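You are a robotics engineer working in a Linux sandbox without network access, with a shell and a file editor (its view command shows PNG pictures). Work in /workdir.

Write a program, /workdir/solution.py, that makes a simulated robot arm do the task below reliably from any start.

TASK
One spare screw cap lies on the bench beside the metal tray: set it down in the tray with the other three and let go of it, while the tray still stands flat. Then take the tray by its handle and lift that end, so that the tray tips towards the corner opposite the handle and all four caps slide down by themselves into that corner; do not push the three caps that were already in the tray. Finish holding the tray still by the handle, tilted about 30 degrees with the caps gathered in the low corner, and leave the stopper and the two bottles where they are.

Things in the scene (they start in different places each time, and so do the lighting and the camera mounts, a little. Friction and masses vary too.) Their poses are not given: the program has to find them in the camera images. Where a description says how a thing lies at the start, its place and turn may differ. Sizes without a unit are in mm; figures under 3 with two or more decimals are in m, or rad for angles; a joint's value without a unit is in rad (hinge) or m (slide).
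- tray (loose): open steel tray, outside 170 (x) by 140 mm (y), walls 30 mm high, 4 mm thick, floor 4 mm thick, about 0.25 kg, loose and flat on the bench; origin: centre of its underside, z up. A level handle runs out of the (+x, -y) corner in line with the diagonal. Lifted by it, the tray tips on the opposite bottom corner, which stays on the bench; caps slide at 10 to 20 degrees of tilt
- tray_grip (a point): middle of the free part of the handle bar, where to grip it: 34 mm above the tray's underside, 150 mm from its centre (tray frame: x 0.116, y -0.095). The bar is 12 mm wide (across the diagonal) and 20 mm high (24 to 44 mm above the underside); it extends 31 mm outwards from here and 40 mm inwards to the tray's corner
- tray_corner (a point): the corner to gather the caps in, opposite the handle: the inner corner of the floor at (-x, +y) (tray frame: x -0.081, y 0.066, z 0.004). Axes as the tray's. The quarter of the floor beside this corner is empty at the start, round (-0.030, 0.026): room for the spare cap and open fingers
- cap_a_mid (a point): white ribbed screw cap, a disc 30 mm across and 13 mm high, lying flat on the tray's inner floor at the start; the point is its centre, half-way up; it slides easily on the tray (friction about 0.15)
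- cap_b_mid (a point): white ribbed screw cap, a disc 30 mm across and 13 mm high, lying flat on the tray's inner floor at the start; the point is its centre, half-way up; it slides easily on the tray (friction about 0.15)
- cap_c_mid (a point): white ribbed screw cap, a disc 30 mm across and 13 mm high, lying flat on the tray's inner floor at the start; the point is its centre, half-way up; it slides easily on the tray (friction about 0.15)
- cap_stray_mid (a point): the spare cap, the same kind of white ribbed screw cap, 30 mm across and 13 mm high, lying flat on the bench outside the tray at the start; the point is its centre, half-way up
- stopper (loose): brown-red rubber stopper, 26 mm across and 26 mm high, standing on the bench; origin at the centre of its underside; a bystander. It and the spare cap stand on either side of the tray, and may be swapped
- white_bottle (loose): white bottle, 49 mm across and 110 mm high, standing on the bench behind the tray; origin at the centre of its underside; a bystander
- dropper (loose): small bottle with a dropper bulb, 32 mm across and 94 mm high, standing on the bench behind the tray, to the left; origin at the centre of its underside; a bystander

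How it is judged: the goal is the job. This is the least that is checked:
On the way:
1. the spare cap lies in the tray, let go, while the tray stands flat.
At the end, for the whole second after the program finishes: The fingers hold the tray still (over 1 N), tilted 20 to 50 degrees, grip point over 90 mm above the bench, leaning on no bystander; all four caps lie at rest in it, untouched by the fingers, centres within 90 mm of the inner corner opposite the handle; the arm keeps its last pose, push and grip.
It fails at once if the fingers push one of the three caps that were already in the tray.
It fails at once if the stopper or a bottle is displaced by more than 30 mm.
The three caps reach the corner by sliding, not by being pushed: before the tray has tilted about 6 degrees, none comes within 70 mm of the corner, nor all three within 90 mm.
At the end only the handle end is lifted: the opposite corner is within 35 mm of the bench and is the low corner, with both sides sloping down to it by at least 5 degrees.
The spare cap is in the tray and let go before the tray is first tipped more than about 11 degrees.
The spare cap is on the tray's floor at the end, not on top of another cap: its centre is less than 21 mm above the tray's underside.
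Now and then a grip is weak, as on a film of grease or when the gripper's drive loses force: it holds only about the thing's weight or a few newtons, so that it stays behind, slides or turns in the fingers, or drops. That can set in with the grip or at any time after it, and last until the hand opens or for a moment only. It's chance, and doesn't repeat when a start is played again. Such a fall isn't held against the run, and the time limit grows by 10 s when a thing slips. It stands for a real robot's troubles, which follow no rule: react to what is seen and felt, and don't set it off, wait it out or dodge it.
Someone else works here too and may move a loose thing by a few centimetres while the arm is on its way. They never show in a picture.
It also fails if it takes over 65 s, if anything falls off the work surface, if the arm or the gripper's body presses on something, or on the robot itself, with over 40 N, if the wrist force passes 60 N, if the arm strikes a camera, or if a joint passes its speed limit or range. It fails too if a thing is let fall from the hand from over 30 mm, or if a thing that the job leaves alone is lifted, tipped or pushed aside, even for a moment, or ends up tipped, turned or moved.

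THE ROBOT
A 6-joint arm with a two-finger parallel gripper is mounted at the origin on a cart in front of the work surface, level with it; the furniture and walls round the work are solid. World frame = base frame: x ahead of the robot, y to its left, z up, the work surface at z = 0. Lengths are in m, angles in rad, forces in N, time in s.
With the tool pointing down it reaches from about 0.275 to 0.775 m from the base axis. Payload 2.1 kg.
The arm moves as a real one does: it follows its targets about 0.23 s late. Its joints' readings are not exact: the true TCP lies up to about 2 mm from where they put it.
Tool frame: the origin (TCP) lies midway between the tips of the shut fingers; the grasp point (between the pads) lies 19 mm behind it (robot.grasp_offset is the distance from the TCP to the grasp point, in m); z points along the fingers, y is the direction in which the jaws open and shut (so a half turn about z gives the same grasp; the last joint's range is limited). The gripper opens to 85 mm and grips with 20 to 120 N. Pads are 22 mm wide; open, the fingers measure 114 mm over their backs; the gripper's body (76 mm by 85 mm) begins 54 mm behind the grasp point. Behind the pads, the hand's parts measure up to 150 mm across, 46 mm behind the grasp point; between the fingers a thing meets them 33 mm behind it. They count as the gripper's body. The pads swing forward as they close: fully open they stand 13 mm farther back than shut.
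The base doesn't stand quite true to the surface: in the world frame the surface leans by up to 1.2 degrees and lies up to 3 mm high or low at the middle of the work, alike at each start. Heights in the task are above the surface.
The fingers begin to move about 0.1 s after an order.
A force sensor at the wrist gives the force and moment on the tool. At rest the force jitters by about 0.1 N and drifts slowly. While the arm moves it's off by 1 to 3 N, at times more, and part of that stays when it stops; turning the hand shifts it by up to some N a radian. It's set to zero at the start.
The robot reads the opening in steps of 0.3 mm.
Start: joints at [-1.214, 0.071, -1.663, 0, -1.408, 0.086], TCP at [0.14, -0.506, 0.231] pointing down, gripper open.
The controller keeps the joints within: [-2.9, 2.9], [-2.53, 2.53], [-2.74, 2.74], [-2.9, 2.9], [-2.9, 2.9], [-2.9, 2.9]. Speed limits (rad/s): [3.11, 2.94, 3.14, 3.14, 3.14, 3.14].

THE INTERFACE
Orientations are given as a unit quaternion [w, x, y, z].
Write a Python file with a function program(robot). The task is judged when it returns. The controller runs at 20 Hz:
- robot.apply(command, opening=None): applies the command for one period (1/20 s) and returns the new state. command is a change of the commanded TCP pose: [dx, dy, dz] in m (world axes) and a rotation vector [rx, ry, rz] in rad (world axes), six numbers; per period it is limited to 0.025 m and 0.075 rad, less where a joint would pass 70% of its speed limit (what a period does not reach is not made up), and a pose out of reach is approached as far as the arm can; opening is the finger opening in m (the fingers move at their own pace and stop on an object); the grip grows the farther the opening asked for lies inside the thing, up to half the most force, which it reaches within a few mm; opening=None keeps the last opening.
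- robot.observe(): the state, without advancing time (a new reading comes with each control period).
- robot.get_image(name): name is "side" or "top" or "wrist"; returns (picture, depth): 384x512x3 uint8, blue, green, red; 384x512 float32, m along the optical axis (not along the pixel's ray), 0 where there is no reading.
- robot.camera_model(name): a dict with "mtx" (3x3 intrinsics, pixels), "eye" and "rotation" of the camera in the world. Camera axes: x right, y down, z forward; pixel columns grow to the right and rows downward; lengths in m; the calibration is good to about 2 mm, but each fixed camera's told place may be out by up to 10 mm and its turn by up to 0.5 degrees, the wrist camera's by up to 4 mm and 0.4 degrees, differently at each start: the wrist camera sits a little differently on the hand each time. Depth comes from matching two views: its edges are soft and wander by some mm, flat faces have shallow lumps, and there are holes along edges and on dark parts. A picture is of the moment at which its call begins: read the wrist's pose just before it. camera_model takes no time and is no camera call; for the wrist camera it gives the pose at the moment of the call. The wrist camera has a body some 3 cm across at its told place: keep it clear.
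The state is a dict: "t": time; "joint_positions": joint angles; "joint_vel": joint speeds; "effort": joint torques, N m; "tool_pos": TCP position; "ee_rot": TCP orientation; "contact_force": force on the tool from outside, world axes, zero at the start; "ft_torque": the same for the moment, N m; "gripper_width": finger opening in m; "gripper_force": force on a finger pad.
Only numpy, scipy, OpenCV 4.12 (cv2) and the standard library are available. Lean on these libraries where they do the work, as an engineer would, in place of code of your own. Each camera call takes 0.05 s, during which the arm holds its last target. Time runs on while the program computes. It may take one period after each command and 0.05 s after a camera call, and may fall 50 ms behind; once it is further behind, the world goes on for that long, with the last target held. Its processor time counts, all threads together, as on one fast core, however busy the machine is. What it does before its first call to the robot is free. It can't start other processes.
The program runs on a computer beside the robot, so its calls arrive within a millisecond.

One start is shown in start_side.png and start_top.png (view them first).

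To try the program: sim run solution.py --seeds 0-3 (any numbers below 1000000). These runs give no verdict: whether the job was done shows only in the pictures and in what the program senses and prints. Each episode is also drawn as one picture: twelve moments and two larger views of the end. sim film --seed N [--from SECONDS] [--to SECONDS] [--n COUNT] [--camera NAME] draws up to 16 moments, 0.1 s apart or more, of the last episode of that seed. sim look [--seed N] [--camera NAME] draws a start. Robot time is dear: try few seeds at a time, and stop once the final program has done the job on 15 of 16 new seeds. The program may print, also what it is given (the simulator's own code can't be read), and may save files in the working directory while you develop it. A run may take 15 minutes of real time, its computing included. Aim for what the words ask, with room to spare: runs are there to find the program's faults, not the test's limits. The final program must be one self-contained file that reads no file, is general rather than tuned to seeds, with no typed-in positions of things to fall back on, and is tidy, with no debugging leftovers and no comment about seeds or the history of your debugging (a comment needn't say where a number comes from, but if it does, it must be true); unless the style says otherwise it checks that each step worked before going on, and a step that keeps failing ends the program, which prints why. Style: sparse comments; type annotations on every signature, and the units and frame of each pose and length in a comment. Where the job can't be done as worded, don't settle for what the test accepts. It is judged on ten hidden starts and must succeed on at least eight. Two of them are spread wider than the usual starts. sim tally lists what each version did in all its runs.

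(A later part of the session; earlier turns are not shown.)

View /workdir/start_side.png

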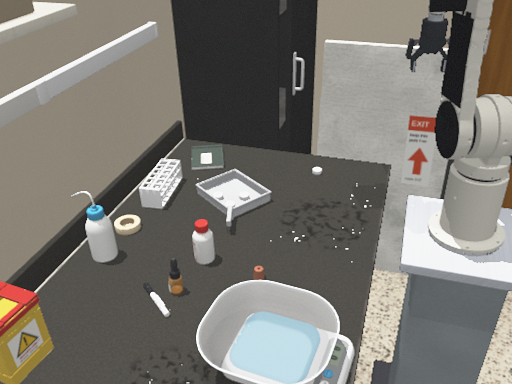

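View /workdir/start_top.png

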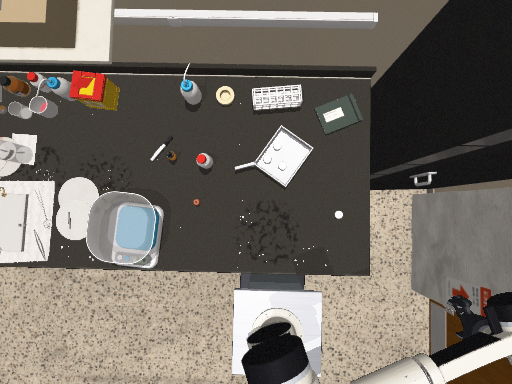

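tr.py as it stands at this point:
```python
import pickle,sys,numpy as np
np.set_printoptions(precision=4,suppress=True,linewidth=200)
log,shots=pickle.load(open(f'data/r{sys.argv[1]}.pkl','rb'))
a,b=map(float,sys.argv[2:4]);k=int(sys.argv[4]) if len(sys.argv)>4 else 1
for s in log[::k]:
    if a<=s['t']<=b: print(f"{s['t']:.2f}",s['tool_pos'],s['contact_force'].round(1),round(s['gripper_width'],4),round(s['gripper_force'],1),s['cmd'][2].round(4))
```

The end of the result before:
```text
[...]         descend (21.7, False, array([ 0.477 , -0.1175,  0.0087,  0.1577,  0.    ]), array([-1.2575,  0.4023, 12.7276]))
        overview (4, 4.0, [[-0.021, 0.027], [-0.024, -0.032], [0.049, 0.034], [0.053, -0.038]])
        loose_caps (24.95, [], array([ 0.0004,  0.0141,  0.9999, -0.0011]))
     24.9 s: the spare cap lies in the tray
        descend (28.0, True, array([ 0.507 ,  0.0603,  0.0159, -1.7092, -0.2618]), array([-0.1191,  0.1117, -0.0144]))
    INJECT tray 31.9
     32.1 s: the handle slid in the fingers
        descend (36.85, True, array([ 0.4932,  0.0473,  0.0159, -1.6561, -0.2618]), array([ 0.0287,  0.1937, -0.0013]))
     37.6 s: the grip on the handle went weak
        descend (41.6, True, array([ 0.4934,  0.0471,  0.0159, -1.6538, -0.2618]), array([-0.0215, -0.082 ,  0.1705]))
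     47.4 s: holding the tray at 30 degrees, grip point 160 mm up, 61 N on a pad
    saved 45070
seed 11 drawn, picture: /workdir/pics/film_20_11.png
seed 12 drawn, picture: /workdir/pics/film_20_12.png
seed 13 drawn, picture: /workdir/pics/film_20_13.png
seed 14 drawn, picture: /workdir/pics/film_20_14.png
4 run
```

```bash
cd /workdir; rm data/r45415.pkl data/r45070.pkl; python3 tr.py 47528 22.1 23.5; echo; python3 tr.py 47528 26.1 27.9;echo; python3 tr.py 45178 20.7 21.7; echo;  python3 tr.py 45027 30.7 33 2
```

View /workdir/pics/film_20_14.png

```text
22.11 [0.4436 0.0742 0.018 ] [ 0.2 -0.  -0.1] 0.046 0.0 0.0
22.16 [0.4436 0.0742 0.0178] [ 0.2  0.1 -0.2] 0.046 0.0 0.0
22.21 [0.4436 0.0742 0.0177] [ 0.3  0.1 -0.2] 0.0401 0.0 0.0
22.26 [0.4436 0.0742 0.0176] [ 0.2  0.2 -0.1] 0.0329 0.0 0.0
22.31 [0.4435 0.0742 0.0176] [ 0.2  0.1 -0.1] 0.0254 0.0 0.0
22.36 [0.4435 0.0742 0.0175] [ 0.3  0.2 -0.1] 0.0178 0.0 0.0
22.41 [0.4436 0.0742 0.0175] [1.1 1.1 2.8] 0.011 62.1 0.0
22.46 [0.4436 0.0741 0.0175] [-0.8  1.1  6.3] 0.011 62.2 0.0
22.51 [0.4436 0.0741 0.0176] [-0.9  0.8  6.4] 0.011 62.2 0.0
22.56 [0.4436 0.0741 0.0176] [-0.9  0.8  6.1] 0.011 62.1 0.0
22.66 [0.4436 0.0741 0.0175] [ 0.4 -0.  -0.1] 0.0116 28.7 0.0001
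22.71 [0.4436 0.0741 0.0175] [0.2 0.3 0.2] 0.0119 10.9 0.0003
22.76 [0.4436 0.0741 0.0175] [0.2 0.3 0.7] 0.0119 9.3 0.0005
22.81 [0.4436 0.0741 0.0175] [ 0.5 -0.4  0.6] 0.0119 9.0 0.0007
22.96 [0.4427 0.0742 0.0173] [ 0.4  0.6 -1.1] 0.0119 9.0 0.0
23.01 [0.4428 0.0741 0.0176] [ 0.2  0.4 -1. ] 0.0119 8.9 0.0
23.06 [0.4429 0.074  0.018 ] [ 0.2  0.3 -0.3] 0.0178 0.0 0.0
23.11 [0.4431 0.074  0.0183] [ 0.5  0.4 -0.1] 0.025 0.0 0.0
23.16 [0.4432 0.0741 0.0186] [ 0.1  0.1 -0.1] 0.0326 0.0 0.0
23.21 [0.4433 0.0741 0.0187] [-0.2  0.1 -0.2] 0.0401 0.0 0.0
23.26 [0.4433 0.0741 0.0188] [-0.2  0.1 -0.2] 0.0457 0.0 0.0
23.31 [0.4434 0.0741 0.0188] [-0.1  0.1 -0.3] 0.046 0.0 0.0025
23.36 [0.4433 0.0741 0.0189] [ 0.1  0.2 -0.7] 0.046 0.0 0.0065
23.41 [0.4431 0.074  0.0195] [ 0.3  0.  -1.5] 0.046 0.0 0.0092
23.46 [0.4427 0.0737 0.0212] [ 0.5 -0.7 -1.9] 0.046 0.0 0.0105

26.11 [0.4428 0.0738 0.0176] [-0.1  0.  -0.2] 0.0329 0.0 0.0
26.16 [0.4428 0.0738 0.0176] [ 0.   0.3 -0.2] 0.0254 0.0 0.0
26.21 [0.4428 0.0738 0.0175] [-0.   0.1 -0.1] 0.0178 0.0 0.0
26.26 [0.4428 0.0738 0.0175] [1.2 0.9 2.6] 0.011 62.1 0.0
26.31 [0.4429 0.0738 0.0175] [-0.9  0.7  6.2] 0.011 62.2 0.0
26.36 [0.4429 0.0738 0.0175] [-1.   0.3  6.1] 0.011 62.1 0.0
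26.41 [0.4429 0.0738 0.0176] [-1.2  0.6  6. ] 0.011 62.1 0.0
26.51 [0.4429 0.0737 0.0175] [ 0.5  0.  -0.2] 0.0116 28.7 0.0001
26.56 [0.4429 0.0738 0.0175] [0.1 0.3 0.6] 0.0119 15.3 0.0003
26.61 [0.4429 0.0738 0.0175] [-0.1  0.1  0.8] 0.0119 13.8 0.0005
26.66 [0.4428 0.0738 0.0175] [ 0.5 -0.6  1. ] 0.0119 13.5 0.0007
26.71 [0.4426 0.0739 0.0173] [ 0.7 -0.8  1.2] 0.0119 13.5 0.0009
26.86 [0.442  0.0736 0.0179] [-0.3  0.7 -1.6] 0.0119 13.2 -0.0
26.91 [0.4422 0.0735 0.0185] [ 0.3  0.4 -1.1] 0.0119 13.0 -0.0
26.96 [0.4424 0.0735 0.019 ] [ 0.2  0.4 -1.3] 0.0119 12.8 -0.0
27.01 [0.4425 0.0735 0.0193] [ 0.1  0.3 -1.4] 0.0119 12.5 -0.0001
27.06 [0.4426 0.0735 0.0195] [-0.1  0.3 -1.3] 0.0119 12.4 -0.0001
27.11 [0.4426 0.0735 0.0195] [-0.   0.3 -1.2] 0.0119 12.3 -0.0001
27.16 [0.4426 0.0735 0.0196] [-0.1  0.4 -1.4] 0.0119 12.3 -0.0001
27.21 [0.4426 0.0735 0.0196] [-0.   0.3 -1.5] 0.0119 12.3 -0.0001
27.26 [0.4426 0.0735 0.0196] [ 0.   0.3 -1.4] 0.0119 12.3 -0.0001
27.31 [0.4426 0.0735 0.0196] [ 0.1  0.3 -1.4] 0.0119 12.3 -0.0001
27.36 [0.4426 0.0735 0.0196] [ 0.   0.2 -1.4] 0.0119 12.2 -0.0
27.41 [0.4426 0.0735 0.0196] [-0.1  0.8 -1.2] 0.0119 12.2 -0.0
27.46 [0.4427 0.0734 0.0196] [-0.1  0.5 -1.1] 0.0119 12.1 -0.0
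27.51 [0.4428 0.0734 0.0197] [ 0.1  0.3 -1.3] 0.0119 12.9 0.0
27.56 [0.4429 0.0734 0.0197] [-0.1  0.1 -1.3] 0.0119 13.2 0.0
27.61 [0.443  0.0735 0.0198] [ 0.  -0.1 -1.4] 0.0119 13.1 0.0
27.66 [0.443  0.0736 0.0198] [ 0.  -0.1 -1.5] 0.0119 13.1 0.0
27.71 [0.4431 0.0736 0.0198] [ 0.  -0.2 -1.6] 0.0119 13.2 0.0
27.76 [0.4431 0.0737 0.0198] [-0.2  0.  -1.4] 0.0119 13.2 0.0
27.81 [0.4432 0.0737 0.0198] [ 0.   0.2 -0. ] 0.0178 0.0 0.0
27.86 [0.4432 0.0737 0.0198] [ 0.   0.1 -0. ] 0.025 0.0 0.0

20.73 [0.4091 0.1444 0.0183] [-0.1  0.3  0.1] 0.0254 0.0 0.0
20.77 [0.409  0.1443 0.0182] [-0.1  0.2  0. ] 0.0178 0.0 0.0
20.82 [0.4091 0.1444 0.0183] [0.8 0.9 3.1] 0.011 62.1 0.0
20.88 [0.4091 0.1443 0.0183] [-1.3  0.6  6.6] 0.011 62.1 0.0
20.93 [0.4091 0.1443 0.0183] [-1.2  0.2  6.6] 0.011 62.1 0.0
20.98 [0.4092 0.1443 0.0183] [-1.1  0.2  6.6] 0.011 62.1 0.0
21.07 [0.4091 0.1443 0.0183] [ 0.7 -0.5  3.6] 0.0113 44.3 0.0001
21.12 [0.4091 0.1443 0.0182] [0.1 0.2 0. ] 0.0119 10.8 0.0003
21.18 [0.4091 0.1443 0.0182] [-0.1  0.2  0.5] 0.0119 8.2 0.0005
21.23 [0.4091 0.1443 0.0182] [ 0.2 -0.3  0.5] 0.0119 7.8 0.0007
21.38 [0.4084 0.1441 0.0181] [-0.2  0.2 -0.7] 0.0119 7.7 0.0
21.43 [0.4084 0.144  0.0184] [-0.3  0.3 -0.5] 0.0119 7.7 0.0
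21.48 [0.4085 0.1439 0.0187] [-0.5  0.3  0.2] 0.0178 0.0 0.0
21.52 [0.4087 0.144  0.0191] [-0.4  0.4  0. ] 0.025 0.0 0.0
21.57 [0.4088 0.144  0.0193] [-0.1  0.2  0. ] 0.0326 0.0 0.0
21.62 [0.4088 0.1441 0.0194] [-0.2  0.5  0.1] 0.0401 0.0 0.0
21.68 [0.4089 0.1441 0.0195] [-0.2  0.3  0.2] 0.0457 0.0 0.0

30.79 [ 0.518  -0.0005  0.134 ] [-0.4 -0.8 -2.2] 0.011 61.3 0.0009
30.94 [ 0.5191 -0.0024  0.1372] [ 0.  -0.5 -1.7] 0.011 61.3 0.0006
31.04 [ 0.5195 -0.0032  0.1388] [ 0.3 -0.7 -0.2] 0.016 0.0 0.0003
31.19 [ 0.5201 -0.0042  0.1405] [ 0.1 -0.3 -0.2] 0.016 0.0 -0.0002
31.29 [ 0.5202 -0.0045  0.1408] [ 0.2 -0.4 -0.1] 0.016 0.0 -0.0009
31.39 [ 0.5202 -0.0043  0.1407] [ 0.1 -0.5 -0.2] 0.016 0.0 -0.0015
31.49 [ 0.5198 -0.0038  0.1389] [ 0.5 -0.8 -0.2] 0.0028 0.0 -0.002
31.59 [ 0.5188 -0.0023  0.1365] [-0.  -0.3 -0.1] 0.0 0.0 0.0
31.69 [ 0.518  -0.0005  0.135 ] [ 0.1 -0.2 -0.4] 0.0135 0.0 0.0
31.79 [0.5179 0.     0.1343] [ 0.3 -0.4  0.5] 0.0282 0.0 0.0
31.89 [ 0.5179 -0.      0.1337] [ 0.4 -0.4 -0.1] 0.0432 0.0 0.0
31.99 [ 0.5178 -0.0001  0.1333] [ 0.5 -0.5 -0.1] 0.046 0.0 0.0
32.09 [ 0.5178 -0.0002  0.1332] [ 0.3 -0.4  0. ] 0.046 0.0 0.0
32.19 [ 0.5178 -0.0002  0.1331] [ 0.3 -0.7  0.3] 0.046 0.0 -0.0037
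32.29 [ 0.5179 -0.0004  0.1309] [ 0.1 -0.9  0.5] 0.046 0.0 -0.0068
32.39 [0.5159 0.0018 0.124 ] [-0.4 -2.5  1. ] 0.046 0.0 -0.0078
32.49 [0.512  0.0073 0.1134] [ 0.4 -0.1 -0.2] 0.046 0.0 -0.0068
32.59 [0.5069 0.015  0.1008] [-0.3 -0.2 -1.9] 0.046 0.0 -0.0037
32.69 [0.5022 0.0233 0.0892] [-1.   0.4 -1.9] 0.046 0.0 0.0
32.79 [0.4995 0.03   0.0814] [-0.7  0.6 -0.2] 0.046 0.0 0.0
32.89 [0.4991 0.0329 0.078 ] [-0.1  0.6  0.4] 0.046 0.0 0.0
32.99 [0.4994 0.0334 0.0767] [0.  0.4 0.1] 0.046 0.0 0.0
```

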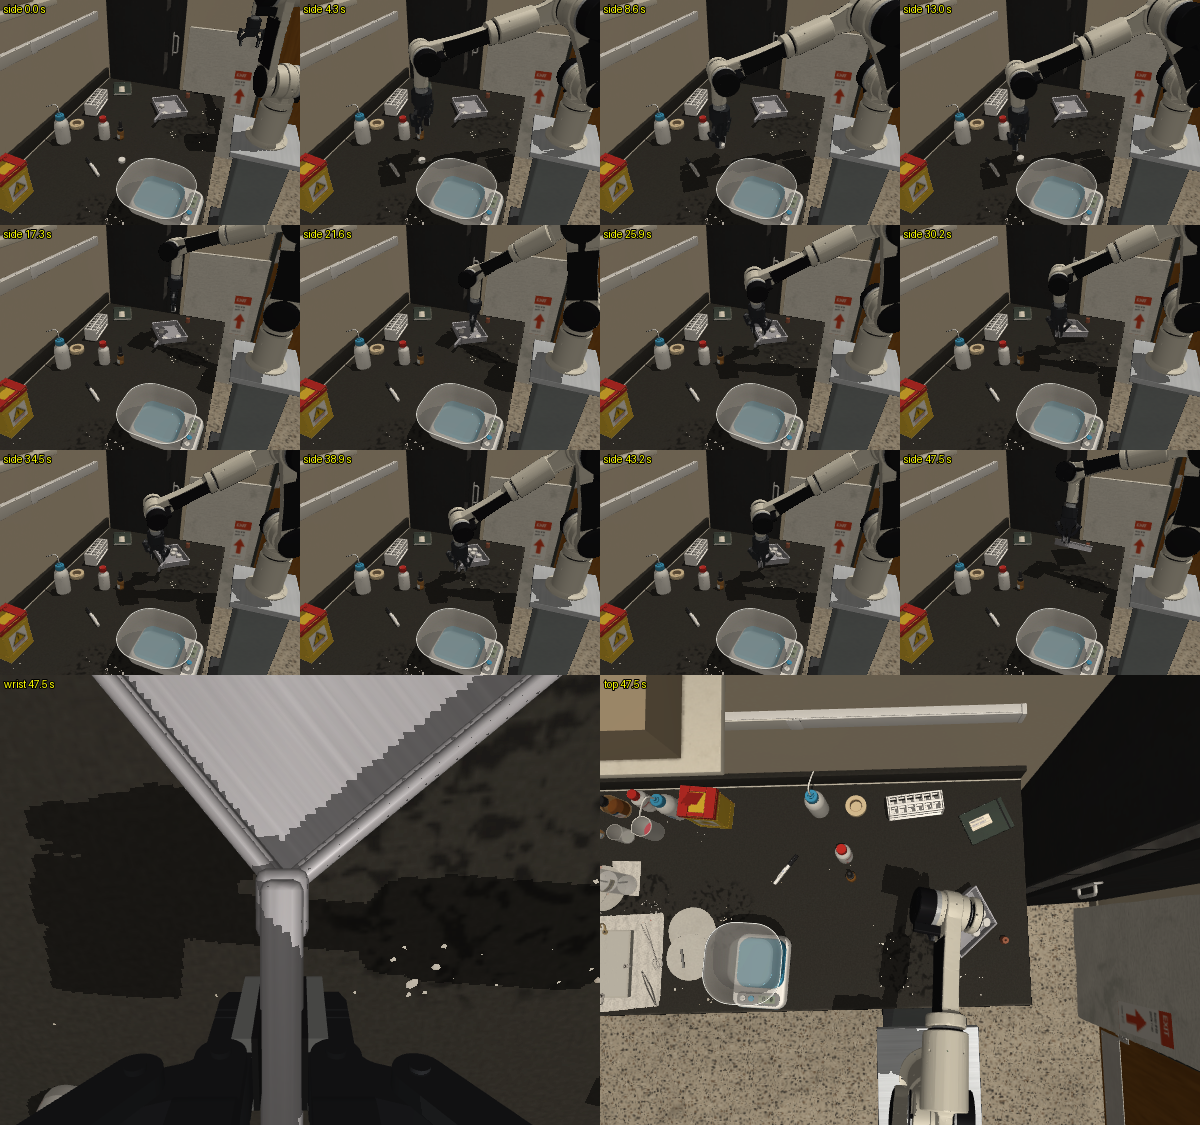

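```bash
cd /workdir; for s in $(seq 100 129); do sim look --seed $s --camera top >/dev/null; done; python3 -c "
import cv2,numpy as np
im=[cv2.resize(cv2.imread(f'pics/look_{i}.png')[80:280,140:380],None,fx=1.35,fy=1.35) for i in range(100,130)]
for i,x in enumerate(im): cv2.putText(x,str(100+i),(3,15),0,0.5,(0,255,255),1)
cv2.imwrite('m.png',np.vstack([np.hstack(im[i:i+6]) for i in range(0,30,6)]))"; sim film --seed 11 --from 30.8 --to 32.3 --n 12 --camera side
```

View /workdir/m.png

```text
picture: /workdir/pics/part_0_11.png
[ WARN:0@0.008] global loadsave.cpp:275 findDecoder imread_('pics/look_100.png'): can't open/read file: check file path/integrity
Traceback (most recent call last):
  File "<string>", line 3, in <module>
    im=[cv2.resize(cv2.imread(f'pics/look_{i}.png')[80:280,140:380],None,fx=1.35,fy=1.35) for i in range(100,130)]
                   ~~~~~~~~~~~~~~~~~~~~~~~~~~~~~~~~^^^^^^^^^^^^^^^^
TypeError: 'NoneType' object is not subscriptable
```

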